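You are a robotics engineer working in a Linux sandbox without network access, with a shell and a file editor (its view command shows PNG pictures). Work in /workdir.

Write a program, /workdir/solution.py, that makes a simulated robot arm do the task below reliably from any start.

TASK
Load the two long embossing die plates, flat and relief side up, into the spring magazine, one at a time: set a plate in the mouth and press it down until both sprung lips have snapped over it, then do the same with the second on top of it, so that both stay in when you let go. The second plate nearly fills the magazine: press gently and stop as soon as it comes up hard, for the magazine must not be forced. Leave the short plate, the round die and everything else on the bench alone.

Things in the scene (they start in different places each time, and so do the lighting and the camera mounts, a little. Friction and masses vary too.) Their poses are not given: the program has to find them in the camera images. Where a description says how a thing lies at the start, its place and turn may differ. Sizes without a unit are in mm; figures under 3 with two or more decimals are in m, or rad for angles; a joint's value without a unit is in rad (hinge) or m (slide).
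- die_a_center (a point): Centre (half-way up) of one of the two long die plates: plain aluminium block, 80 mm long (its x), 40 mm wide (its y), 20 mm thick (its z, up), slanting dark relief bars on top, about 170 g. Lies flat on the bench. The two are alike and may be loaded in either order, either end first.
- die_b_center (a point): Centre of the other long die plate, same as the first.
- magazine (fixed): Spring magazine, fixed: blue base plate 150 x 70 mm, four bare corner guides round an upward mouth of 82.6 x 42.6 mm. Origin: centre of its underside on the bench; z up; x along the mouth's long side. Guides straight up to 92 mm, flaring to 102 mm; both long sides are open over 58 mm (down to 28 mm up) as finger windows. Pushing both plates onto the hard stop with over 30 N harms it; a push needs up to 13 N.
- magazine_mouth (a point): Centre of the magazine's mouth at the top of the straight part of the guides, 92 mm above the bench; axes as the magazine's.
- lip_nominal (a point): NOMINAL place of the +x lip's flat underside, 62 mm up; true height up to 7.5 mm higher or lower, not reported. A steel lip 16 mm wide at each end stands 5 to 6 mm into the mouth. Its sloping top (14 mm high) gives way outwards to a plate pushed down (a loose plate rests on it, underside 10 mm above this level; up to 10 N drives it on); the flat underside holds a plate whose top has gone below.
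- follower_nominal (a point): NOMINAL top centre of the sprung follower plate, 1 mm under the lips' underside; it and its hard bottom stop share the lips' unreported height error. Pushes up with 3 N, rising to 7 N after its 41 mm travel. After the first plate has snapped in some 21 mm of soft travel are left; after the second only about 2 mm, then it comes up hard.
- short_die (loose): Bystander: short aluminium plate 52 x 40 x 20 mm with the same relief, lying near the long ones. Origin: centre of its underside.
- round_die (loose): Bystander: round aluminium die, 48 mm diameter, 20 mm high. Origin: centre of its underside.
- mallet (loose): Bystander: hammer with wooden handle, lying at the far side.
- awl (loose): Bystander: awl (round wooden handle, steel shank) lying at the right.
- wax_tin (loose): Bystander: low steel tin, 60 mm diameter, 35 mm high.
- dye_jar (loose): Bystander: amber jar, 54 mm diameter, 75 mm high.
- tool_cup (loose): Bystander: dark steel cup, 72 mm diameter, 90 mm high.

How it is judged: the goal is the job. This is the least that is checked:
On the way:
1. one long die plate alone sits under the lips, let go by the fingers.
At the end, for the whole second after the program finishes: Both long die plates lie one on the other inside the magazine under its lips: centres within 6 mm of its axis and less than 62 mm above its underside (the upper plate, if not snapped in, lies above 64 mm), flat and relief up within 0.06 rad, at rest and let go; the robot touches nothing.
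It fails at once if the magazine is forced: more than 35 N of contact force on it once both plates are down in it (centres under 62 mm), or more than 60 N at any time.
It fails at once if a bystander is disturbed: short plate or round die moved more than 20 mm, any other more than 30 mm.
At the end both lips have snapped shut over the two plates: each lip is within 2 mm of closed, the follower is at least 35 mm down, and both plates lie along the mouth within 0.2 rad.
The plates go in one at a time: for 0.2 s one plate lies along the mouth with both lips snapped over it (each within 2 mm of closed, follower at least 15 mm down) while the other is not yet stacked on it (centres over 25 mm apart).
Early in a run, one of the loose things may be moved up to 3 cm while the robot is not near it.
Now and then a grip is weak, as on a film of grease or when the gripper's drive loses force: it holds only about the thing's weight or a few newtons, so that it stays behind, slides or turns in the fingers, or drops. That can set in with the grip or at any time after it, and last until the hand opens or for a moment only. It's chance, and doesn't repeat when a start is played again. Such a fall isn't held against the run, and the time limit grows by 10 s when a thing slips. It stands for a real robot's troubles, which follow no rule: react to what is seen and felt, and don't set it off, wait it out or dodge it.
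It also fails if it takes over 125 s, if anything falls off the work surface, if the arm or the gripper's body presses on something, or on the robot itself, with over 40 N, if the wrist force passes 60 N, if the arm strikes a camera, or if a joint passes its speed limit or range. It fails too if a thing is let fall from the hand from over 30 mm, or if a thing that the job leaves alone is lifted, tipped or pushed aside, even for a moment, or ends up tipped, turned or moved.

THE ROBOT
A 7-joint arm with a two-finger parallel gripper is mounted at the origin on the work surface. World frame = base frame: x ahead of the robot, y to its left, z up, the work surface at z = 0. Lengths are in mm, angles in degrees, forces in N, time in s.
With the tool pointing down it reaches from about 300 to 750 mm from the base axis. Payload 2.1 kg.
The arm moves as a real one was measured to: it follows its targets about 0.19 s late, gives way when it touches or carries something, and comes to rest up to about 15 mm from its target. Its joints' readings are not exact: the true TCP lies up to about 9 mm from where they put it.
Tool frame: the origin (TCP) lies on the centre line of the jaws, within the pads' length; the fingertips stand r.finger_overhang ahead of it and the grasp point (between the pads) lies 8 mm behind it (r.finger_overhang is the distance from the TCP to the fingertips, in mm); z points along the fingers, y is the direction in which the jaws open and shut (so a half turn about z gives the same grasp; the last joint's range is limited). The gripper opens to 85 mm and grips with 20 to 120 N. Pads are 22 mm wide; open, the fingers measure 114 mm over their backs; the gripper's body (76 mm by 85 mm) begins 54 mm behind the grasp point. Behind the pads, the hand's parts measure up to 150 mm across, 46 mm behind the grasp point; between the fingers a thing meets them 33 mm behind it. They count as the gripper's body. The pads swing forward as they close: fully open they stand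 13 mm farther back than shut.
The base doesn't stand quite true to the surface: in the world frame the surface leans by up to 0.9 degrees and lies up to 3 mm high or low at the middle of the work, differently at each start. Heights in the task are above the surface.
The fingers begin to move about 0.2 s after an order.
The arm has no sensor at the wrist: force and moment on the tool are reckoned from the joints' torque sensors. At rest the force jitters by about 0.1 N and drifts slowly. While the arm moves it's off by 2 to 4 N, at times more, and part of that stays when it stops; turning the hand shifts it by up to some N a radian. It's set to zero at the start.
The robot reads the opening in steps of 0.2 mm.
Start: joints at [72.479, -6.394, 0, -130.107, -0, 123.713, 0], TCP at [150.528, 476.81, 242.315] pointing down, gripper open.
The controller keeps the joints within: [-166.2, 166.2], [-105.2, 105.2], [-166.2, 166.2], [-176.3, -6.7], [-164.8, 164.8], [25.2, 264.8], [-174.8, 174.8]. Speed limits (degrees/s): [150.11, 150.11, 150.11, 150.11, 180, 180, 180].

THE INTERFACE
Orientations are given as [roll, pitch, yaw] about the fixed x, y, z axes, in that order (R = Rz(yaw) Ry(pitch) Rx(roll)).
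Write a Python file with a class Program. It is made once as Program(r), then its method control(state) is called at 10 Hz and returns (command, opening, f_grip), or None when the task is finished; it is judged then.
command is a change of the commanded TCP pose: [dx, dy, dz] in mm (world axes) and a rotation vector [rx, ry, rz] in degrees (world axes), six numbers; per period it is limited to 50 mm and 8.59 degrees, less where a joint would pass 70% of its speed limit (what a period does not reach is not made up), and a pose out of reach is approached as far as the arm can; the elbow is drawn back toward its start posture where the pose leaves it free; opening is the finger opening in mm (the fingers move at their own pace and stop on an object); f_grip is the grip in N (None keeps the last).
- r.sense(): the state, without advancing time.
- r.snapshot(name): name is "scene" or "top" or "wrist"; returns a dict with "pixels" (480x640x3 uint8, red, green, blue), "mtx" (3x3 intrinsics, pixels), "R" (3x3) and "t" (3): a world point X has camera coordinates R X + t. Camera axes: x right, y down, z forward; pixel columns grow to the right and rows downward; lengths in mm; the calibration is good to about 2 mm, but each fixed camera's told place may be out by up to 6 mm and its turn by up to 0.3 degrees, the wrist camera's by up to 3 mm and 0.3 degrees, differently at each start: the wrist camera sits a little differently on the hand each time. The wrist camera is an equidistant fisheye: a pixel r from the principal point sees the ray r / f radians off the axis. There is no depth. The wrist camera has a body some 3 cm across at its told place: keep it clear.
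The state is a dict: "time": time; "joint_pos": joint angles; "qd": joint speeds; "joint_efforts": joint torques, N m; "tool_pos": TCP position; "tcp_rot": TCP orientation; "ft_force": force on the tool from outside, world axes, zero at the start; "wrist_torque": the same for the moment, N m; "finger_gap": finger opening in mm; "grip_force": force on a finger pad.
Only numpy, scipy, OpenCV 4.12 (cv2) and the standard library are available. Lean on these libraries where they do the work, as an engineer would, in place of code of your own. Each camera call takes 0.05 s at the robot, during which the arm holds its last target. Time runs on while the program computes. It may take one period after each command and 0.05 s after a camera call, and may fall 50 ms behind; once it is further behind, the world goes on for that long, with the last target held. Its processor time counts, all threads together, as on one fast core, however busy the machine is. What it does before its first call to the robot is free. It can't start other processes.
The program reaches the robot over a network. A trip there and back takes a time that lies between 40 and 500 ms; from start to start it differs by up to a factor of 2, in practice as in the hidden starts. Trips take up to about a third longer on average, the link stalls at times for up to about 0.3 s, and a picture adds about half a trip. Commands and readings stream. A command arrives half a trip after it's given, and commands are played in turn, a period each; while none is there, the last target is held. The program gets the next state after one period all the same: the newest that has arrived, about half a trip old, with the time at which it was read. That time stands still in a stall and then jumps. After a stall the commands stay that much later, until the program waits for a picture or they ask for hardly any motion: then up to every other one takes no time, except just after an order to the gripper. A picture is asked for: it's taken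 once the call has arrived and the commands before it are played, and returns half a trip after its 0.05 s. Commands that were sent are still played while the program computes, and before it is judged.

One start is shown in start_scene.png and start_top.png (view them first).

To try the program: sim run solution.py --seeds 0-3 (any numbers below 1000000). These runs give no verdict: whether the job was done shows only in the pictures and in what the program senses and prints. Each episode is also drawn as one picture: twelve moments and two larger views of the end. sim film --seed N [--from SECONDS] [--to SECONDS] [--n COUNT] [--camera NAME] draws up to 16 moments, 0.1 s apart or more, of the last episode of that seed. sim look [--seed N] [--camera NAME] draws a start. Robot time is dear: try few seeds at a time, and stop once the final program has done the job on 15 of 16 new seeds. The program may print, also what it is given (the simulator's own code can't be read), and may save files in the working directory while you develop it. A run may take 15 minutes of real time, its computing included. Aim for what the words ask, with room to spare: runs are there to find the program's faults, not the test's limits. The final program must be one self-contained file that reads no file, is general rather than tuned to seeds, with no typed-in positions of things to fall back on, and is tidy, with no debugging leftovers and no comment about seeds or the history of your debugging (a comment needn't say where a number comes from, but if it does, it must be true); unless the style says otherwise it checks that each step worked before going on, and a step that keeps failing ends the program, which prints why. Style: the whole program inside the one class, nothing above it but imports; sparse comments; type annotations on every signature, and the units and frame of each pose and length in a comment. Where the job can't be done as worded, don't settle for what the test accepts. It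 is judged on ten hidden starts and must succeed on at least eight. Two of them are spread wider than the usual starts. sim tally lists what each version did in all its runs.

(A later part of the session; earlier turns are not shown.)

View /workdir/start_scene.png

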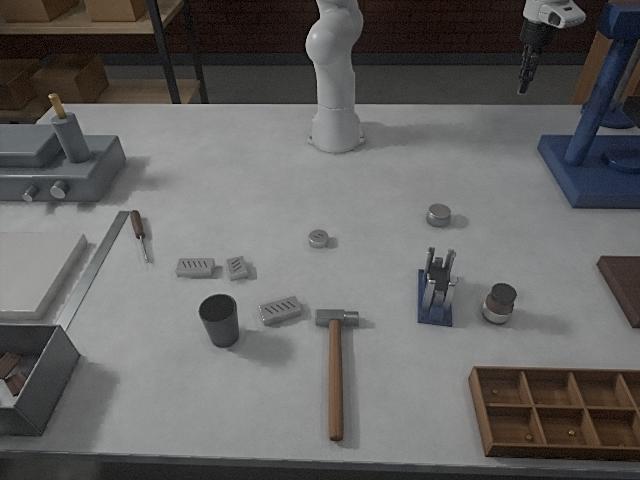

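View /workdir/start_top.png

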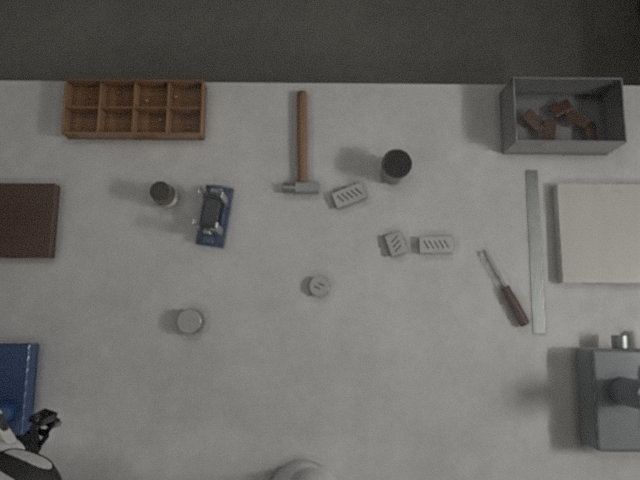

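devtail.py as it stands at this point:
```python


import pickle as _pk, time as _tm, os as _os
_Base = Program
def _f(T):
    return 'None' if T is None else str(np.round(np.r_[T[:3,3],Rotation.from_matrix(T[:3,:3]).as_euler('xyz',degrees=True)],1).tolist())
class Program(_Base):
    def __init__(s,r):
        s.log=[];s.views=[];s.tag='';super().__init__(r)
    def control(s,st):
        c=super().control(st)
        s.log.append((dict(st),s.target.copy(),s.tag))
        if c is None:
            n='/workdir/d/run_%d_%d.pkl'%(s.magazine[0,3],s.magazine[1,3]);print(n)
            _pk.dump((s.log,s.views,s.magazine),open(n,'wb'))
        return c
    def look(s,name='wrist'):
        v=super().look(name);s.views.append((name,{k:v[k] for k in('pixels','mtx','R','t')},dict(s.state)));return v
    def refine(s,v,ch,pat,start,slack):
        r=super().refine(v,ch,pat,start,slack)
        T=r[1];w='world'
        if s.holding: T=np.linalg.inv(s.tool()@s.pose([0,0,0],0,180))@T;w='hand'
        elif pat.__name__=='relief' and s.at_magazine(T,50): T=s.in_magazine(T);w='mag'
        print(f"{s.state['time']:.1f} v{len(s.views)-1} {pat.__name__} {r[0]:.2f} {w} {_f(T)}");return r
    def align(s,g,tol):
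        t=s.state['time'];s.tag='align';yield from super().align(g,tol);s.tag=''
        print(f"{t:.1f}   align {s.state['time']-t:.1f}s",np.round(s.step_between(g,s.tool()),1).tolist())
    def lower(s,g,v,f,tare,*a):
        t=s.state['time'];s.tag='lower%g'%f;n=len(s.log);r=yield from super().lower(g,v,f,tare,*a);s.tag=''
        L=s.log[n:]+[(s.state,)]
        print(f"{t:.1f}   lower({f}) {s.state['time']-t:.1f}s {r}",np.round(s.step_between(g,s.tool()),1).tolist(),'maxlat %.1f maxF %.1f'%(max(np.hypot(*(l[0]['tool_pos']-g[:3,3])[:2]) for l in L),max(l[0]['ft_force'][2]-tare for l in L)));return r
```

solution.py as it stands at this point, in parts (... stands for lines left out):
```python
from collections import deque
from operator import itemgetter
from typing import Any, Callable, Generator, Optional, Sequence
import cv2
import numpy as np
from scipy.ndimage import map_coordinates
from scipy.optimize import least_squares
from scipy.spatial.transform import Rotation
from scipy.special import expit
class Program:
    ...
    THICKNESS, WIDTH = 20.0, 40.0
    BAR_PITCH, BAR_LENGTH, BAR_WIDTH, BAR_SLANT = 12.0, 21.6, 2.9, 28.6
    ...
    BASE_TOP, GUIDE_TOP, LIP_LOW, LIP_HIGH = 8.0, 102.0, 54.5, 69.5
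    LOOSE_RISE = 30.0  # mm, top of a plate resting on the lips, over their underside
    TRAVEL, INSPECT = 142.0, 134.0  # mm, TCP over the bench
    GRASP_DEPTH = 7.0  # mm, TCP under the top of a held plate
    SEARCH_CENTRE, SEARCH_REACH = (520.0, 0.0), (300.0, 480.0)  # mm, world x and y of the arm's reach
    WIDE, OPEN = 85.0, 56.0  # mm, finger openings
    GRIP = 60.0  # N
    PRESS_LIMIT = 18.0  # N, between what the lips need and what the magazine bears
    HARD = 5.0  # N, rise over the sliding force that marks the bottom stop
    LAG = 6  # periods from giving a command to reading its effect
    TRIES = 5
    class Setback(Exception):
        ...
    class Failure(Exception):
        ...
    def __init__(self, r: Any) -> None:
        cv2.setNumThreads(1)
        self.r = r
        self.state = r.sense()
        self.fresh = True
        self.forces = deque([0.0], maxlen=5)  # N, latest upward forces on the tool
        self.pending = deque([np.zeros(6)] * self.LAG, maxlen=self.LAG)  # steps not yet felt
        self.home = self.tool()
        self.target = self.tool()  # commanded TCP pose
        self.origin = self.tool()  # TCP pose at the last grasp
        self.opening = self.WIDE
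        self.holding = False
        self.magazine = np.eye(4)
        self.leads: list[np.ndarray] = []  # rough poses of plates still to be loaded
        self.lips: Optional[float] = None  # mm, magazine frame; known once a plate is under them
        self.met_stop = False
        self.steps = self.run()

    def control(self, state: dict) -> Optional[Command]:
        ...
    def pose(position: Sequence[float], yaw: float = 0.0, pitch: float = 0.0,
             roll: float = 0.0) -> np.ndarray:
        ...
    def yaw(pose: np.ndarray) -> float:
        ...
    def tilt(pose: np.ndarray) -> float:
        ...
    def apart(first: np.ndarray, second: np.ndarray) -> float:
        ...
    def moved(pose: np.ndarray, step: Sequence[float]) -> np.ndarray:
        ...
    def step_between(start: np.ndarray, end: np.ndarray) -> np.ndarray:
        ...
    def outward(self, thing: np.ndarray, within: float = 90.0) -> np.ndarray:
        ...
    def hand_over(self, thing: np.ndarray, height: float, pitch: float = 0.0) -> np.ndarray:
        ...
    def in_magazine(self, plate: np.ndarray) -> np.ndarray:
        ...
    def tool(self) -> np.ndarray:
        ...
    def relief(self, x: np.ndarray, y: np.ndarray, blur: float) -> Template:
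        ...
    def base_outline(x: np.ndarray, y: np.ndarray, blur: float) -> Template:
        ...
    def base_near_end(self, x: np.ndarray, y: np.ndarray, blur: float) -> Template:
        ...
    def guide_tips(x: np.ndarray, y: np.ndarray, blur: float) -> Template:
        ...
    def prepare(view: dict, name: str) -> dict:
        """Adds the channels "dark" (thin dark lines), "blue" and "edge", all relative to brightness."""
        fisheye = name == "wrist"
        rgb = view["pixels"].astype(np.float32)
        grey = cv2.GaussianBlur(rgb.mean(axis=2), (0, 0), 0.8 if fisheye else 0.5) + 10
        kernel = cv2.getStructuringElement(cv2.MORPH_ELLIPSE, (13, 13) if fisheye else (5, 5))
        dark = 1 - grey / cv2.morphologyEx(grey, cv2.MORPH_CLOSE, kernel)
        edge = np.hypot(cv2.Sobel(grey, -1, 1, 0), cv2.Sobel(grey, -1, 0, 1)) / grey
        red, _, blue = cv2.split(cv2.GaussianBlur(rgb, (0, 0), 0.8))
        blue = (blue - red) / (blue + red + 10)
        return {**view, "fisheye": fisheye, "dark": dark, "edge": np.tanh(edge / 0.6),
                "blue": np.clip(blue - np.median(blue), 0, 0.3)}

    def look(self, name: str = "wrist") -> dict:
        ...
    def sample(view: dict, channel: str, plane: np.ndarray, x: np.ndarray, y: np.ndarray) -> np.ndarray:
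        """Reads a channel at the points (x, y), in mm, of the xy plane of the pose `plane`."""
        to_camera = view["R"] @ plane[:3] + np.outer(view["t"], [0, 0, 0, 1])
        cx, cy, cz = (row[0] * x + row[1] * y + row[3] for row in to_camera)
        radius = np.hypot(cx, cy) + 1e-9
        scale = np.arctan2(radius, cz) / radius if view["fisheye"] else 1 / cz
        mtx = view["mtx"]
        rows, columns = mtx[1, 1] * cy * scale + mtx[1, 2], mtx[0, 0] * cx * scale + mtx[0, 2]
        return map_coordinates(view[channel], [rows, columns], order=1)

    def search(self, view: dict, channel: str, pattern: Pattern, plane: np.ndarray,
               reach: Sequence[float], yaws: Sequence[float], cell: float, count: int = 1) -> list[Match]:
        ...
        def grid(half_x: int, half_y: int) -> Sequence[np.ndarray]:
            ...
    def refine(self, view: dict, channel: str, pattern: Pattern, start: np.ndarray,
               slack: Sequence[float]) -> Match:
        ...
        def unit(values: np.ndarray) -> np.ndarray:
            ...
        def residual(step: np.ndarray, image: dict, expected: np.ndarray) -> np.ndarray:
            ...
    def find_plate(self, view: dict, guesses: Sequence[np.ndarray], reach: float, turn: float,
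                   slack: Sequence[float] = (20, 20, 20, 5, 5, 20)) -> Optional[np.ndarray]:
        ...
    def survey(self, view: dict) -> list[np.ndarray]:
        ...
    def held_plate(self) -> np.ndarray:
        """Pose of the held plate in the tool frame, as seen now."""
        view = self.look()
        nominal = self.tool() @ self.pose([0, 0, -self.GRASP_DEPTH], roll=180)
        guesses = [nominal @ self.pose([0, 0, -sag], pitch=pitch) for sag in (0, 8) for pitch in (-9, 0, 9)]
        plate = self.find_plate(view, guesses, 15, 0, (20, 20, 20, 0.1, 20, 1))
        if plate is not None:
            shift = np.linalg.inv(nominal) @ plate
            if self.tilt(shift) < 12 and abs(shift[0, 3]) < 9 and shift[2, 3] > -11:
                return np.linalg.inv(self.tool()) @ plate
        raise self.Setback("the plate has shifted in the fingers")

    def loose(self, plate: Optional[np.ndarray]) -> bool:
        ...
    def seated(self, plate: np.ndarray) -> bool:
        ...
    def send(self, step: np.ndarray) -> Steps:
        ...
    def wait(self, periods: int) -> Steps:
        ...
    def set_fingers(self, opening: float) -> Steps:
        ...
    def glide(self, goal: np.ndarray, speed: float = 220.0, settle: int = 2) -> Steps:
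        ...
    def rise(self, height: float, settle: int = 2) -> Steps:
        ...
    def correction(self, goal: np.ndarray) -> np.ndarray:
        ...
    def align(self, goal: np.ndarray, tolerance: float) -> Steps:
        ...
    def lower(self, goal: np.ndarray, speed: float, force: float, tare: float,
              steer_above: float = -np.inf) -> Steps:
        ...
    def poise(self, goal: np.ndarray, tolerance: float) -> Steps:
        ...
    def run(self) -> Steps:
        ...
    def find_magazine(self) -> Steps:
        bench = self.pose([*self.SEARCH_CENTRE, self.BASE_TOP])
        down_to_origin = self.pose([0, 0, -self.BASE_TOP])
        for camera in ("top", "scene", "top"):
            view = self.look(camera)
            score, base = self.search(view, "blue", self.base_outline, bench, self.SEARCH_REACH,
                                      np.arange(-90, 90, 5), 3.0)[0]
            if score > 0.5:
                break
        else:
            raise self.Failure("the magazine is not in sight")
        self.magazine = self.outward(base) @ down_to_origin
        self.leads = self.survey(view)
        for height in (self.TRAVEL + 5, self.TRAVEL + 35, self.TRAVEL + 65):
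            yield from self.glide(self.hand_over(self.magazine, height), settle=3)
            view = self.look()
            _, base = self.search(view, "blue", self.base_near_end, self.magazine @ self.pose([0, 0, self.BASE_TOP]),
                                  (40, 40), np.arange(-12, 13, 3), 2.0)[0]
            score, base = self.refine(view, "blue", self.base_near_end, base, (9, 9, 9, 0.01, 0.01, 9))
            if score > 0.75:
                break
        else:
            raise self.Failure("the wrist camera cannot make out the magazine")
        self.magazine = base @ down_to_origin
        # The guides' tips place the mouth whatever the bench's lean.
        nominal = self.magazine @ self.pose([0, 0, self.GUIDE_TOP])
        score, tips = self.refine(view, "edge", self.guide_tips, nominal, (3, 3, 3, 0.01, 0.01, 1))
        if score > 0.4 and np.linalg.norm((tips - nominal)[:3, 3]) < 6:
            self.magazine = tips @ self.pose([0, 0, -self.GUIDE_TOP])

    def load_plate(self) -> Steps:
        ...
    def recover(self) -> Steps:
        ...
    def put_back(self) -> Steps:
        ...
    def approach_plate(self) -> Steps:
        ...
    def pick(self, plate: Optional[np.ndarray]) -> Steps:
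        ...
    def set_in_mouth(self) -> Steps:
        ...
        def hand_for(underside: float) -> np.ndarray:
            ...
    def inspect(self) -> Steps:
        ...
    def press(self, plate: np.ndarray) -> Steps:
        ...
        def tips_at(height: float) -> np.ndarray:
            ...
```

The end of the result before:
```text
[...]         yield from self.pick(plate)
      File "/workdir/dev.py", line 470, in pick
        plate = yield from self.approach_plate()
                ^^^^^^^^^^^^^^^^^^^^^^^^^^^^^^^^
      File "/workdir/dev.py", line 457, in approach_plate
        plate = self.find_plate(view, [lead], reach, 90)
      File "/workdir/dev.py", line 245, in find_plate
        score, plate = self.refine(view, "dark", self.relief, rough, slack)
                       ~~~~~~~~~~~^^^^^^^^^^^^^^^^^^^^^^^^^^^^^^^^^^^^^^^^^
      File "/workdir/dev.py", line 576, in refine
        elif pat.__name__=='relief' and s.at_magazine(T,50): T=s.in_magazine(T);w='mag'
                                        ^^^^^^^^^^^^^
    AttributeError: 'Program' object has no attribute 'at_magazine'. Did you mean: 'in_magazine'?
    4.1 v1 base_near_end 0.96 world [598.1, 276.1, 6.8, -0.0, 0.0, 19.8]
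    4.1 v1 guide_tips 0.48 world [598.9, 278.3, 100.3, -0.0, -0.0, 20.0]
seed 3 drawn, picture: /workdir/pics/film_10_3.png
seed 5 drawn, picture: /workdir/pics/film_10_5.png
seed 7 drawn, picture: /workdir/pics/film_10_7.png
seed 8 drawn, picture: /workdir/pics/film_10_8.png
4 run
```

```bash
cd /workdir; sed -i 's/s.at_magazine(T,50)/s.apart(T,s.magazine)<50/' devtail.py; cat solution.py devtail.py > dev.py; sim run dev.py --seeds 3,5,7,8
```

```text
seed 3: ran (73.78 s, 0.79 s of it while the program computed)
  peaks (forces smoothed over 0.04 s; joint_speed as a share of its limit): {'wrist_N': 8.21, 'joint_speed': 0.29}
  printed:
    4.2 v1 base_near_end 0.96 world [559.6, 46.5, 8.1, -0.0, 0.0, 5.8]
    4.2 v1 guide_tips 0.56 world [559.2, 48.2, 100.7, -0.0, -0.0, 5.8]
    7.3 v2 relief 0.99 world [415.7, -253.6, 16.3, -0.4, -1.0, -104.8]
    8.9 v3 relief 0.98 world [416.2, -251.3, 16.2, 0.2, -0.7, -104.6]
    8.9   lower(9) 1.9s False [-0.1, 0.1, 0.8, 0.3, -0.1, -0.3] maxlat 3.7 maxF 1.2
    10.8   align 0.0s [-0.1, 0.1, 0.8, 0.3, -0.1, -0.3]
    10.8   lower(7) 2.3s False [-0.9, 1.8, 0.8, 0.0, -0.0, 0.5] maxlat 2.9 maxF 0.9
    16.2 v4 relief 0.97 hand [1.9, 0.1, 5.2, 0.0, -1.7, 179.7]
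    19.2 v5 relief 0.99 hand [3.5, 0.2, 7.2, 0.0, -0.0, 179.4]
    19.2   lower(9) 1.7s False [-0.6, -1.2, 0.8, -0.3, 0.3, 0.0] maxlat 11.4 maxF 2.0
    20.9   align 0.0s [-0.6, -1.2, 0.8, -0.3, 0.3, 0.0]
    20.9   lower(12) 2.7s False [-0.6, 0.3, 0.7, -0.2, 0.7, -0.1] maxlat 3.6 maxF 1.8
    23.6   lower(3.5) 2.1s True [-1.5, 0.3, 6.1, -0.2, 0.7, -0.0] maxlat 1.6 maxF 4.1
    28.1 v6 relief 0.99 mag [-1.3, -0.5, 86.4, -1.1, 2.1, 0.1]
    28.9   lower(9) 2.0s False [-2.6, -0.1, 0.8, -0.0, 0.3, 0.0] maxlat 7.7 maxF 2.0
    30.9   align 0.1s [-2.3, -0.1, 0.9, -0.0, 0.3, 0.0]
    31.0   lower(18.0) 4.6s False [1.3, 0.5, 1.0, 0.1, -0.1, -0.0] maxlat 2.3 maxF 5.3
    38.0 v7 relief 0.99 mag [0.9, -1.0, 57.7, -0.9, -0.4, 0.4]
    40.2 v8 relief 0.99 world [561.5, -238.0, 17.8, 0.1, -2.1, -43.7]
    41.8 v9 relief 0.99 world [561.0, -235.7, 18.6, -0.2, -1.3, -43.5]
    41.8   lower(9) 1.6s False [1.3, 2.0, 0.7, 0.4, -0.1, -0.1] maxlat 7.8 maxF 1.2
    43.4   align 0.2s [1.0, 1.1, -0.0, 0.4, -0.1, -0.2]
    43.6   lower(7) 2.3s False [-0.3, 0.4, 0.5, 0.0, 0.0, -0.0] maxlat 1.9 maxF 0.3
    48.9 v10 relief 0.98 hand [0.9, 0.3, 6.3, -0.0, -1.5, 179.8]
    51.0 v11 relief 0.99 hand [1.7, -0.3, 7.3, -0.0, -0.4, 179.7]
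    51.0   lower(9) 2.0s False [-2.0, 0.0, 0.9, -0.4, -0.0, 0.2] maxlat 6.2 maxF 0.8
    53.0   align 1.5s [-1.1, -1.2, 0.0, -0.3, -0.1, -0.1]
    54.5   lower(12) 3.3s False [-0.3, 0.6, 0.7, 0.1, 0.5, -0.0] maxlat 1.6 maxF 2.2
    57.8   lower(3.5) 1.6s True [-0.4, 0.7, 2.2, 0.1, 0.5, -0.0] maxlat 0.8 maxF 3.6
    61.8 v12 relief 1.00 mag [-1.3, -0.9, 86.6, -1.0, 1.4, 0.2]
    62.6   lower(9) 2.0s False [-2.5, -0.4, 0.7, -0.1, 0.3, 0.2] maxlat 7.4 maxF 1.9
    64.7   align 0.1s [-2.2, -0.4, 0.8, -0.1, 0.3, 0.1]
    64.8   lower(18.0) 3.0s False [1.1, 0.3, 0.6, 0.1, -0.1, -0.0] maxlat 2.3 maxF 5.0
    67.8   lower(8.0) 2.2s True [1.5, 0.5, 6.5, 0.1, -0.2, -0.0] maxlat 1.6 maxF 10.1
    72.3 v13 relief 0.99 mag [0.9, -1.2, 57.8, -1.0, -0.5, 0.4]
    Both plates are under the lips.
    /workdir/d/run_559_48.pkl
seed 5: ran (76.24 s, 0.75 s of it while the program computed)
  peaks (forces smoothed over 0.04 s; joint_speed as a share of its limit): {'wrist_N': 11.02, 'joint_speed': 0.35}
  printed:
    4.1 v1 base_near_end 0.96 world [642.5, 202.1, 9.3, -0.0, 0.0, -14.7]
    4.1 v1 guide_tips 0.56 world [642.9, 202.2, 103.1, 0.0, -0.0, -14.7]
    7.5 v2 relief 0.99 world [466.7, -310.8, 16.6, -0.9, 1.1, 37.4]
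    9.1 v3 relief 0.98 world [466.8, -309.1, 16.1, -1.0, 0.8, 37.5]
    9.1   lower(9) 1.7s False [1.3, 0.9, 0.9, 0.4, -0.2, -0.3] maxlat 7.4 maxF 0.9
    10.8   align 0.0s [1.3, 0.9, 0.9, 0.4, -0.2, -0.3]
    10.8   lower(7) 2.2s False [-0.8, -0.6, 0.9, 0.1, -0.0, 0.4] maxlat 1.8 maxF 1.5
    16.1 v4 relief 0.98 hand [-0.5, -0.2, 5.4, -0.0, 0.4, 179.9]
    19.5 v5 relief 0.99 hand [1.9, -0.9, 6.7, -0.0, 1.2, -179.9]
    19.5   lower(9) 2.1s False [-0.0, 0.3, 0.8, -0.5, 0.4, 0.3] maxlat 10.2 maxF 1.2
    21.6   align 0.0s [-0.0, 0.3, 0.8, -0.5, 0.4, 0.3]
    21.6   lower(12) 2.4s False [-2.4, 1.9, 0.8, -0.1, 0.4, -0.3] maxlat 3.4 maxF 1.7
    23.9   lower(3.5) 2.6s True [-2.4, 3.0, 5.0, -0.1, 0.4, -0.4] maxlat 3.8 maxF 3.7
    28.9 v6 relief 0.99 mag [-1.2, 1.3, 85.7, -0.5, -1.1, -0.0]
    29.7   lower(9) 2.2s False [-2.3, -0.6, 0.9, -0.3, 0.5, -0.0] maxlat 5.3 maxF 1.3
    31.9   align 0.0s [-2.3, -0.6, 0.9, -0.3, 0.5, -0.0]
    31.9   lower(18.0) 4.8s False [1.1, 0.9, 0.9, 0.1, -0.2, -0.0] maxlat 2.4 maxF 6.0
    39.3 v7 relief 0.99 mag [0.3, 1.9, 56.7, -0.8, 0.0, 0.0]
    41.7 v8 relief 0.99 world [598.1, -157.5, 15.7, -0.2, -1.5, -74.3]
    43.8 v9 relief 0.99 world [597.5, -155.8, 15.4, -0.3, -1.6, -74.2]
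    43.8   lower(9) 1.8s False [-0.4, 0.9, 1.0, 0.4, -0.0, -0.2] maxlat 5.8 maxF 1.1
    45.6   align 0.0s [-0.4, 0.9, 1.0, 0.4, -0.0, -0.2]
    45.6   lower(7) 2.2s False [-0.3, -0.1, 0.8, 0.0, 0.0, -0.0] maxlat 2.3 maxF 1.6
    50.9 v10 relief 0.98 hand [0.8, -0.4, 7.1, 0.0, -1.0, 179.8]
    53.4 v11 relief 0.99 hand [3.9, -1.2, 9.2, -0.0, 0.7, 179.8]
    53.4   lower(9) 2.2s False [-1.5, 0.3, 1.0, -0.4, 0.6, -0.0] maxlat 12.0 maxF 2.0
    55.6   align 0.1s [-0.7, -0.7, 0.5, -0.4, 0.6, 0.0]
    55.7   lower(12) 3.3s False [-2.5, 1.6, 0.9, 0.1, 0.5, -0.0] maxlat 3.5 maxF 2.9
    59.0   lower(3.5) 0.7s True [-2.6, 1.6, 5.8, 0.1, 0.5, -0.0] maxlat 3.1 maxF 3.5
    62.1 v12 relief 0.99 mag [-1.0, -0.7, 85.5, -0.4, -2.8, 0.0]
    62.9   lower(9) 2.3s False [-2.0, -0.7, 0.7, -0.2, 0.5, 0.1] maxlat 4.5 maxF 2.3
    65.2   align 0.0s [-2.0, -0.7, 0.7, -0.2, 0.5, 0.1]
    65.2   lower(18.0) 3.9s False [1.0, 1.2, 0.9, 0.2, -0.2, 0.0] maxlat 2.1 maxF 7.2
    69.0   lower(8.270205055413072) 3.4s True [0.8, 0.1, 8.7, 0.1, -0.2, -0.0] maxlat 1.6 maxF 8.7
    74.8 v13 relief 0.99 mag [0.1, -0.4, 57.2, -1.0, 0.4, 0.1]
    Both plates are under the lips.
    /workdir/d/run_642_202.pkl
seed 7: ran (73.04 s, 0.72 s of it while the program computed)
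  peaks (forces smoothed over 0.04 s; joint_speed as a share of its limit): {'wrist_N': 10.45, 'joint_speed': 0.24}
  printed:
    4.0 v1 base_near_end 0.96 world [524.4, 85.8, 10.4, -0.0, 0.0, -18.4]
    4.0 v1 guide_tips 0.54 world [523.7, 85.8, 105.5, 0.0, -0.0, -18.6]
    7.1 v2 relief 0.99 world [500.1, -358.4, 19.4, -0.0, -0.1, -73.1]
    8.8 v3 relief 0.99 world [500.3, -355.9, 20.3, -0.1, 0.9, -72.8]
    8.8   lower(9) 1.6s False [1.0, 1.0, 0.9, 0.1, 0.0, -0.0] maxlat 11.4 maxF 1.4
    10.3   align 0.0s [1.0, 1.0, 0.9, 0.1, 0.0, -0.0]
    10.3   lower(7) 2.3s False [-0.0, 0.6, 1.0, -0.0, 0.0, 0.0] maxlat 1.8 maxF 0.6
    16.0 v4 relief 0.99 hand [0.9, 1.3, 5.9, 0.0, 1.0, -179.5]
    19.0 v5 relief 0.99 hand [0.0, 0.5, 4.3, -0.0, -1.2, 179.8]
    19.0   lower(9) 1.7s False [0.4, -1.1, 0.6, -0.3, -0.1, 0.1] maxlat 10.2 maxF 0.9
    20.7   align 0.0s [0.4, -1.1, 0.6, -0.3, -0.1, 0.1]
    20.7   lower(12) 2.6s False [0.5, 0.6, 0.9, -0.3, 0.3, 0.1] maxlat 2.0 maxF 0.4
    23.4   lower(3.5) 2.0s True [-0.4, 1.8, 7.2, -0.2, 0.2, 0.1] maxlat 1.8 maxF 4.0
    27.7 v6 relief 1.00 mag [-1.0, 0.2, 88.6, -0.2, 2.2, 0.1]
    28.5   lower(9) 1.9s False [-2.9, -0.6, 0.7, -0.0, 0.2, 0.0] maxlat 5.7 maxF 1.7
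    30.4   align 0.2s [-2.4, -0.7, 0.2, -0.0, 0.1, 0.0]
    30.6   lower(18.0) 4.6s False [0.8, 0.6, 0.9, 0.1, -0.1, -0.0] maxlat 2.5 maxF 5.3
    37.7 v7 relief 0.99 mag [0.9, 1.8, 60.1, -0.1, -0.5, 0.2]
    39.1 v8 relief 0.99 world [480.3, -19.1, 22.6, -0.1, -0.6, -8.2]
    40.7 v9 relief 0.99 world [479.6, -17.6, 21.5, 0.0, -1.4, -8.3]
    40.7   lower(9) 1.9s False [-0.5, -0.4, 0.8, -0.1, 0.0, -0.2] maxlat 4.8 maxF 1.0
    42.6   align 0.0s [-0.5, -0.4, 0.8, -0.1, 0.0, -0.2]
    42.6   lower(7) 2.2s False [-0.0, -0.1, 0.7, 0.0, 0.0, -0.1] maxlat 1.7 maxF 1.5
    48.2 v10 relief 0.99 hand [0.6, 1.2, 7.6, -0.0, -1.7, 179.8]
    49.6 v11 relief 0.98 hand [1.9, 1.9, 8.3, -0.0, -1.7, -179.9]
    49.6   lower(9) 1.8s False [0.4, -0.5, 0.6, -0.0, -0.3, 0.1] maxlat 19.1 maxF 1.3
    51.5   align 0.0s [0.4, -0.5, 0.6, -0.0, -0.3, 0.1]
    51.5   lower(12) 3.2s False [-0.7, 0.0, 0.8, -0.4, 1.0, 0.1] maxlat 3.8 maxF 0.7
    54.7   lower(3.5) 2.4s True [-0.6, 1.3, 1.5, -0.4, 1.0, 0.2] maxlat 1.9 maxF 3.5
    59.4 v12 relief 0.99 mag [-0.5, 1.0, 87.9, -0.0, 1.3, 0.1]
    60.3   lower(9) 2.4s False [-2.5, -0.4, 0.8, 0.1, -0.0, 0.1] maxlat 3.3 maxF 0.3
    62.7   align 0.1s [-2.4, -0.4, 0.5, 0.1, -0.0, 0.1]
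    62.8   lower(18.0) 3.2s False [0.9, -0.0, 0.9, -0.0, -0.1, -0.0] maxlat 2.4 maxF 7.9
    66.0   lower(8.464008445355434) 3.1s True [1.3, 0.2, 7.3, -0.0, -0.1, -0.0] maxlat 1.3 maxF 8.6
    71.6 v13 relief 0.99 mag [1.1, 1.8, 59.7, -0.3, -1.0, 0.1]
    Both plates are under the lips.
    /workdir/d/run_523_85.pkl
seed 8: ran (69.92 s, 0.78 s of it while the program computed)
  peaks (forces smoothed over 0.04 s; joint_speed as a share of its limit): {'wrist_N': 9.58, 'joint_speed': 0.29}
  printed:
    4.1 v1 base_near_end 0.96 world [598.1, 276.1, 6.8, -0.0, 0.0, 19.8]
    4.1 v1 guide_tips 0.48 world [598.9, 278.3, 100.3, -0.0, -0.0, 20.0]
    6.6 v2 relief 0.99 world [622.5, -35.4, 20.2, -1.3, 0.4, 49.9]
    8.2 v3 relief 0.99 world [621.6, -34.4, 21.5, -1.5, 1.1, 49.9]
    8.2   lower(9) 1.6s False [0.2, -0.2, 0.7, 0.1, 0.1, 0.2] maxlat 11.7 maxF 0.2
    9.8   align 0.0s [0.2, -0.2, 0.7, 0.1, 0.1, 0.2]
    9.8   lower(7) 2.2s False [-0.2, -0.1, 0.9, -0.0, 0.0, 0.1] maxlat 1.0 maxF 1.0
    15.0 v4 relief 0.98 hand [-0.7, 1.6, 6.2, -0.0, 1.1, -180.0]
    17.5 v5 relief 0.99 hand [0.2, 0.9, 5.9, -0.0, 0.9, -179.9]
    17.5   lower(9) 1.9s False [-2.1, -1.1, 1.0, -0.3, 1.0, -0.0] maxlat 13.4 maxF 0.8
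    19.3   align 0.3s [-0.9, -0.9, 0.4, -0.3, 0.8, -0.0]
    19.6   lower(12) 1.9s False [-1.7, -0.0, 0.9, -0.3, 0.3, 0.1] maxlat 2.5 maxF 2.6
    21.5   lower(3.5) 1.1s True [-1.9, -0.1, 17.9, -0.3, 0.2, 0.1] maxlat 1.9 maxF 4.2
    24.9 v6 relief 0.99 mag [-1.8, -0.6, 97.9, -0.9, -0.2, -0.2]
    25.8   lower(9) 1.6s False [-2.6, -2.0, 0.5, -0.4, 0.2, -0.1] maxlat 3.5 maxF 0.9
    27.4   align 0.2s [-1.7, -1.4, 0.0, -0.4, 0.1, -0.1]
    27.6   lower(18.0) 4.6s False [1.4, 1.4, 0.8, 0.2, -0.2, 0.0] maxlat 3.4 maxF 5.5
    34.6 v7 relief 0.99 mag [-0.3, -0.2, 69.9, -1.1, 0.3, 0.2]
    37.9 v8 relief 0.98 world [475.5, -186.1, 22.5, -1.1, -0.8, -98.6]
    39.5 v9 relief 0.98 world [475.2, -184.6, 21.4, -0.3, -1.5, -98.5]
    39.5   lower(9) 1.7s False [0.1, 0.9, 0.6, 0.2, 0.1, -0.1] maxlat 5.0 maxF 0.3
    41.2   align 0.0s [0.1, 0.9, 0.6, 0.2, 0.1, -0.1]
    41.2   lower(7) 2.2s False [-0.0, -0.3, 0.9, 0.1, -0.1, 0.4] maxlat 2.1 maxF 0.9
    46.6 v10 relief 0.97 hand [1.5, 1.5, 7.5, -0.0, -1.1, 179.7]
    49.8 v11 relief 0.99 hand [3.3, -0.9, 8.2, 0.0, -0.5, 179.4]
    49.8   lower(9) 1.1s False [-1.8, -1.4, 0.7, -0.4, -0.2, -0.2] maxlat 17.1 maxF 1.4
    50.9   align 0.2s [-1.2, -0.4, 1.1, -0.3, -0.2, -0.2]
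    51.1   lower(12) 2.7s False [-3.1, 1.2, 0.8, -0.2, 0.9, -0.1] maxlat 3.9 maxF 2.0
    53.8   lower(3.5) 1.2s True [-3.3, 1.1, 5.4, -0.2, 1.0, -0.1] maxlat 3.5 maxF 3.6
    57.3 v12 relief 0.99 mag [-1.9, -0.4, 98.8, -1.1, 2.1, -0.1]
    58.1   lower(9) 1.6s False [-1.1, -0.2, 0.7, -0.1, 0.2, 0.1] maxlat 6.2 maxF 1.7
    59.7   align 0.0s [-1.1, -0.2, 0.7, -0.1, 0.2, 0.1]
    59.7   lower(18.0) 3.3s False [-1.2, -0.5, 0.8, 0.1, 0.0, -0.0] maxlat 2.8 maxF 5.3
    63.0   lower(8.0) 3.0s True [-0.9, -0.3, 7.4, 0.1, 0.0, -0.1] maxlat 1.3 maxF 8.3
    68.4 v13 relief 0.99 mag [-0.1, -0.3, 69.2, -0.9, -0.3, 0.1]
    Both plates are under the lips.
    /workdir/d/run_598_278.pkl
seed 3 drawn, picture: /workdir/pics/film_14_3.png
seed 5 drawn, picture: /workdir/pics/film_14_5.png
seed 7 drawn, picture: /workdir/pics/film_14_7.png
seed 8 drawn, picture: /workdir/pics/film_14_8.png
4 run
```

```bash
cd /workdir; python3 - <<'E'
s=open('solution.py').read()
def rep(a,b):
    global s
    assert a in s,a
    s=s.replace(a,b)
rep("""        self.opening = self.WIDE
""","""        self.mount = np.eye(4)  # TCP pose in the wrist camera's frame
        self.opening = self.WIDE
""")
rep('''        return {**view, "fisheye": fisheye, "dark": dark, "edge": np.tanh(edge / 0.6),
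                "blue": np.clip(blue - np.median(blue), 0, 0.3)}''','''        to_camera = np.vstack([np.column_stack([view["R"], view["t"]]), [0, 0, 0, 1]])  # from the world
        return {"mtx": view["mtx"], "to_camera": to_camera, "fisheye": fisheye, "dark": dark,
                "edge": np.tanh(edge / 0.6), "blue": np.clip(blue - np.median(blue), 0, 0.3)}''')
rep('''"""Adds the channels "dark" (thin dark lines), "blue" and "edge", all relative to brightness."""''','''"""Makes the channels "dark" (thin dark lines), "blue" and "edge", all relative to brightness."""''')
rep('''        to_camera = view["R"] @ plane[:3] + np.outer(view["t"], [0, 0, 0, 1])
        cx, cy, cz = (row[0] * x + row[1] * y + row[3] for row in to_camera)
''','''        cx, cy, cz = (row[0] * x + row[1] * y + row[3] for row in view["to_camera"][:3] @ plane)
''')
rep('''        nominal = self.tool() @ self.pose([0, 0, -self.GRASP_DEPTH], roll=180)''','''        tool = np.linalg.inv(view["to_camera"]) @ self.mount  # at the moment of the picture
        nominal = tool @ self.pose([0, 0, -self.GRASP_DEPTH], roll=180)''')
rep("return np.linalg.inv(self.tool()) @ plate","return np.linalg.inv(tool) @ plate")
rep('''        self.leads = self.survey(view)
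        for height''','''        self.leads = self.survey(view)
        self.mount = self.look()["to_camera"] @ self.tool()  # the arm has not moved yet
        for height''')
rep('''            _, base = self.search(view, "blue", self.base_near_end, self.magazine @ self.pose([0, 0, self.BASE_TOP]),
                                  (40, 40), np.arange(-12, 13, 3), 2.0)[0]''','''            _, base = self.search(view, "blue", self.base_near_end, self.magazine @ base_top,
                                  (40, 40), np.arange(-12, 13, 3), 2.0)[0]''')
rep("down_to_origin = self.pose([0, 0, -self.BASE_TOP])","base_top = self.pose([0, 0, self.BASE_TOP])  # magazine frame")
s=s.replace("@ down_to_origin","@ np.linalg.inv(base_top)")
open('solution.py','w').write(s)
d=open('devtail.py').read()
d=d.replace("""    def look(s,name='wrist'):
        v=super().look(name);s.views.append((name,{k:v[k] for k in('pixels','mtx','R','t')},dict(s.state)));return v
""","""    def prepare(s,v,name):
        s.views.append((name,v,dict(s.state)));return _Base.prepare(v,name)
""").replace("np.linalg.inv(s.tool()@s.pose([0,0,0],0,180))@T","np.linalg.inv(np.linalg.inv(v['to_camera'])@s.mount@s.pose([0,0,0],roll=180))@T")
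d=d.replace("""        print(f"{t:.1f}   align""","""        if s.state['time']-t>1.5: print(f"{t:.1f}   align""")
open('devtail.py','w').write(d)
E
cat > fault.py <<'E'


_Log = Program
class Program(_Log):
    def control(s,st):
        c=super().control(st)
        if not hasattr(s,'done'): s.done=set();s.until=0
        k=0 if s.lips is None else 1
        if c is not None and s.holding and k not in s.done and FAULTS[k] is not None and s.apart(s.target,s.magazine)<FAULTS[k]:
            s.done.add(k);s.until=st['time']+.5;print(st['time'],'INJECT drop')
        if c is not None and st['time']<s.until and c[1]==0: return c[0],43,20
        return c
    def held_plate(s):
        h=super().held_plate();k=0 if s.lips is None else 1
        if FAULTS[k] is None and k not in s.done and s.apart(s.target,s.magazine)<5:
            s.done.add(k);raise s.Setback('INJECT shift')
        return h
E
(cat solution.py devtail.py fault.py; echo "FAULTS=(220,1)") > devA.py; (cat solution.py devtail.py fault.py; echo "FAULTS=(None,130)") > devB.py
sim run devA.py --seeds 10,11 | grep -v "lower(" ; sim run devB.py --seeds 12,13| grep -v "lower("
```

```text
seed 10: ran (81.04 s, 1.84 s of it while the program computed)
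  peaks (forces smoothed over 0.04 s; joint_speed as a share of its limit): {'wrist_N': 8.66, 'joint_speed': 0.25}
  printed:
    4.8 v2 base_near_end 0.97 world [567.2, -6.4, 9.1, 0.0, 0.0, -23.9]
    4.8 v2 guide_tips 0.51 world [570.5, -6.8, 99.3, -0.0, -0.0, -23.7]
    7.0 v3 relief 0.99 world [575.8, -275.5, 19.3, -0.6, -0.2, -44.6]
    8.6 v4 relief 0.98 world [575.4, -273.2, 20.0, -1.5, 0.3, -44.8]
    15.5 v5 relief 0.98 hand [0.0, -2.3, 5.5, -0.0, -0.3, -0.3]
    15.8583 INJECT drop
    16.9 s: the plate slipped out of the fingers.
    18.4 v6 relief 0.22 mag [-18.4, -14.5, 139.6, 43.8, 10.5, 5.9]
    18.4 v6 relief 0.23 mag [-18.0, -14.7, 138.9, 44.6, 10.4, 6.3]
    18.4 v6 relief 0.42 mag [22.5, 36.8, 110.8, 1.0, -0.0, -88.0]
    18.4 v6 relief 0.43 mag [23.9, 25.5, 109.2, -2.7, -0.5, -88.1]
    20.3 v7 relief 0.69 world [599.8, -126.0, 14.9, 7.3, 0.5, -50.9]
    20.3 v7 relief 0.98 world [561.8, -202.4, 18.2, 2.1, -1.2, -29.9]
    22.8 v8 relief 0.99 world [558.1, -199.4, 19.8, -0.9, -0.1, -30.4]
    29.8 v9 relief 0.99 hand [1.4, -2.3, 6.4, -0.0, 0.1, 0.1]
    31.5 v10 relief 0.99 hand [1.8, -2.4, 5.8, -0.0, -0.2, 0.1]
    39.9 v11 relief 0.99 mag [-1.7, -0.3, 93.2, -0.3, -2.5, -0.3]
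    50.0 v12 relief 0.99 mag [-1.6, 0.6, 66.3, -1.1, 0.4, -0.1]
    52.4 v13 relief 0.99 world [502.6, -323.6, 19.4, -0.7, 0.1, -25.4]
    54.0 v14 relief 0.99 world [502.5, -321.5, 19.6, -1.3, 0.2, -25.3]
    61.0 v15 relief 0.98 hand [1.4, -2.3, 5.8, -0.0, 0.1, 0.2]
    62.7583 INJECT drop
    63.4 v16 relief 0.86 hand [16.4, -0.9, -23.7, 0.2, 8.1, 1.9]
    63.4 s: the plate has shifted in the fingers.
    73.2 v17 relief 0.22 world [536.0, -299.4, 54.5, 57.6, -6.6, 12.5]
    73.2 v17 relief 0.34 world [517.0, -315.1, 115.2, -31.3, -9.1, -115.0]
    Giving up: no long plate is in sight with its relief up.
    /workdir/d/run_570_-6.pkl
seed 11: ran (85.13 s, 1.64 s of it while the program computed)
  peaks (forces smoothed over 0.04 s; joint_speed as a share of its limit): {'wrist_N': 7.94, 'joint_speed': 0.51}
  printed:
    4.2 v2 base_near_end 0.94 world [415.9, 106.7, 1.6, -0.0, 0.0, -32.0]
    4.2 v2 guide_tips 0.54 world [415.1, 107.3, 97.1, 0.0, -0.0, -31.8]
    7.0 v3 relief 0.99 world [579.3, -52.2, 17.5, -1.5, 0.6, 66.1]
    9.2 v4 relief 0.98 world [578.3, -51.4, 17.4, -1.4, 1.3, 66.3]
    16.4 v5 relief 0.98 hand [0.8, 0.6, 6.8, -0.0, 1.1, -0.2]
    16.65 INJECT drop
    17.9 s: the plate slipped out of the fingers.
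    20.3 v6 relief 0.35 world [481.8, 30.8, 63.7, -8.5, -0.5, -59.1]
    20.3 v6 relief 0.99 world [592.0, -52.3, 18.1, -2.4, 0.2, 50.3]
    22.8 v7 relief 0.99 world [588.7, -52.4, 17.1, -1.5, 0.4, 50.3]
    30.1 v8 relief 0.98 hand [1.2, 0.6, 7.1, -0.0, 0.9, 0.3]
    32.5 v9 relief 0.99 hand [1.5, 0.5, 6.5, -0.0, 0.3, 0.3]
    41.7 v10 relief 0.99 mag [-0.7, 0.9, 87.2, -0.6, 0.8, -0.3]
    52.2 v11 relief 0.99 mag [0.6, 1.2, 57.0, -0.4, -1.3, -0.3]
    54.8 v12 relief 0.99 world [535.3, -212.9, 18.8, -2.5, 1.2, 42.7]
    56.4 v13 relief 0.99 world [535.1, -211.6, 18.4, -1.9, 1.3, 43.0]
    63.4 v14 relief 0.98 hand [0.4, 0.6, 6.6, -0.1, 1.2, -0.1]
    65.275 INJECT drop
    66.1 v15 relief 0.55 hand [15.0, 1.9, -28.7, -0.3, 2.1, -2.1]
    66.1 v15 relief 0.55 hand [14.9, 2.0, -28.7, -0.1, 2.1, -2.0]
    66.1 s: the plate has shifted in the fingers.
    76.4 v16 relief 0.32 world [517.6, -217.4, 132.2, 59.4, -4.0, 95.8]
    76.4 v16 relief 0.71 world [450.7, -127.7, 21.3, -3.3, 1.8, 9.1]
    78.1 v17 relief 0.73 world [449.7, -123.8, 24.4, -2.7, 2.7, 9.5]
    78.1 v17 relief 0.73 world [449.7, -123.8, 24.4, -2.7, 2.7, 9.5]
    Giving up: no long plate is in sight with its relief up.
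    /workdir/d/run_415_107.pkl
seed 10 drawn, picture: /workdir/pics/film_16_10.png
seed 11 drawn, picture: /workdir/pics/film_16_11.png
2 run
seed 12: ran (107.21 s, 0.92 s of it while the program computed)
  peaks (forces smoothed over 0.04 s; joint_speed as a share of its limit): {'wrist_N': 6.95, 'joint_speed': 0.19}
  printed:
    4.2 v2 base_near_end 0.96 world [611.7, 283.7, 8.4, -0.0, 0.0, -21.9]
    4.2 v2 guide_tips 0.54 world [610.0, 285.7, 104.7, 0.0, -0.0, -21.7]
    6.8 v3 relief 0.99 world [699.1, -72.2, 25.1, -1.3, -2.2, -39.0]
    8.5 v4 relief 0.99 world [698.2, -70.2, 25.4, -1.2, -1.5, -38.8]
    15.2 v5 relief 0.98 hand [-0.4, -0.7, 6.2, -0.0, -1.2, 0.2]
    17.8 v6 relief 0.99 hand [-0.3, -0.7, 6.1, -0.0, -1.4, 0.1]
    17.8 s: INJECT shift.
    27.6 v7 relief 0.98 world [698.8, -72.5, 24.6, -0.4, -1.9, -39.0]
    29.2 v8 relief 0.98 world [698.1, -70.4, 25.4, -1.2, -1.2, -38.9]
    36.4 v9 relief 0.98 hand [0.3, -0.7, 6.2, -0.0, -1.4, 0.1]
    39.0 v10 relief 0.99 hand [0.2, -0.7, 6.3, -0.0, -1.4, 0.0]
    48.0 v11 relief 0.99 mag [-0.2, 1.6, 87.3, -1.6, 1.1, -0.3]
    58.8 v12 relief 0.99 mag [2.4, 1.4, 57.7, -1.0, -2.4, -0.2]
    62.1 v13 relief 0.99 world [573.8, -235.9, 25.4, -1.3, -1.4, -46.9]
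    63.8 v14 relief 0.99 world [573.9, -234.2, 25.5, -1.4, -1.2, -46.7]
    70.6 v15 relief 0.99 hand [-0.0, -0.7, 6.0, -0.0, -1.2, 0.0]
    72.4167 INJECT drop
    73.5 s: the plate slipped out of the fingers.
    75.2 v16 relief 0.99 mag [2.4, 1.7, 57.4, -0.6, -2.3, -0.2]
    76.2 v17 relief 0.86 mag [13.9, 1.2, 58.9, -4.2, -3.4, -1.8]
    76.2 v17 relief 0.99 world [582.4, 202.0, 21.7, -1.2, -1.9, -28.0]
    78.5 v18 relief 0.99 world [579.7, 203.6, 22.2, -1.2, -1.2, -27.9]
    85.5 v19 relief 0.99 hand [0.5, -0.8, 6.2, -0.0, -1.2, -0.1]
    86.8 v20 relief 0.99 hand [0.4, -0.7, 6.1, -0.0, -1.2, -0.1]
    94.4 v21 relief 0.99 mag [-0.1, -0.8, 87.7, -1.0, -0.0, -0.3]
    105.7 v22 relief 0.99 mag [2.3, 1.1, 58.1, -1.4, -2.0, -0.2]
    Both plates are under the lips.
    /workdir/d/run_609_285.pkl
seed 13: ran (109.29 s, 0.98 s of it while the program computed)
  peaks (forces smoothed over 0.04 s; joint_speed as a share of its limit): {'wrist_N': 10.29, 'joint_speed': 0.27}
  printed:
    4.3 v2 base_near_end 0.95 world [625.8, 202.7, 9.6, -0.0, 0.0, -16.4]
    4.3 v2 guide_tips 0.59 world [628.0, 203.4, 102.6, -0.0, -0.0, -16.5]
    7.4 v3 relief 0.99 world [424.4, -174.3, 23.8, -0.9, 1.4, -6.7]
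    8.9 v4 relief 0.98 world [423.6, -172.7, 24.7, -1.9, 1.7, -6.7]
    15.9 v5 relief 0.98 hand [1.6, 1.1, 5.6, -0.0, 1.5, 0.2]
    18.8 v6 relief 0.99 hand [1.8, 1.0, 5.3, -0.0, 1.3, 0.2]
    18.8 s: INJECT shift.
    28.7 v7 relief 0.99 world [426.7, -173.9, 23.4, -0.8, 1.3, -6.9]
    30.2 v8 relief 0.98 world [426.1, -172.6, 24.6, -1.7, 1.6, -7.0]
    37.3 v9 relief 0.98 hand [0.0, 1.1, 5.8, -0.0, 1.2, 0.2]
    40.3 v10 relief 0.99 hand [-0.1, 1.0, 5.9, -0.0, 1.4, 0.3]
    48.6 v11 relief 0.99 mag [-2.2, 1.4, 87.4, -1.2, -1.5, 0.1]
    58.9 v12 relief 0.98 mag [-0.9, 1.3, 58.0, -0.4, 0.6, 0.7]
    61.7 v13 relief 0.99 world [546.4, -227.3, 23.3, -2.2, 0.8, -15.2]
    63.7 v14 relief 0.98 world [545.3, -226.0, 23.2, -2.3, 1.3, -15.1]
    70.6 v15 relief 0.97 hand [1.6, 1.1, 6.6, -0.1, 1.4, 0.2]
    72.0917 INJECT drop
    73.2 s: the plate slipped out of the fingers.
    74.7 v16 relief 0.98 mag [-0.9, 1.5, 57.8, 0.2, 0.5, 0.8]
    75.7 v17 relief 0.98 mag [-0.8, 1.5, 57.6, 0.0, 0.3, 0.7]
    75.7 v17 relief 0.99 world [607.1, 107.4, 22.4, -2.9, -0.1, 1.5]
    78.1 v18 relief 0.99 world [604.1, 108.3, 22.4, -0.8, 0.5, 1.6]
    85.3 v19 relief 0.99 hand [-0.1, 1.0, 7.1, -0.0, 0.7, 0.1]
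    86.6 v20 relief 0.98 hand [-0.0, 1.0, 7.0, -0.0, 0.8, 0.2]
    96.1 v21 relief 0.99 mag [-2.0, 1.2, 87.0, -1.3, -1.5, 0.1]
    107.8 v22 relief 0.98 mag [-0.8, 1.3, 57.7, -0.0, 0.5, 0.8]
    Both plates are under the lips.
    /workdir/d/run_627_203.pkl
seed 12 drawn, picture: /workdir/pics/film_18_12.png
seed 13 drawn, picture: /workdir/pics/film_18_13.png
2 run
```

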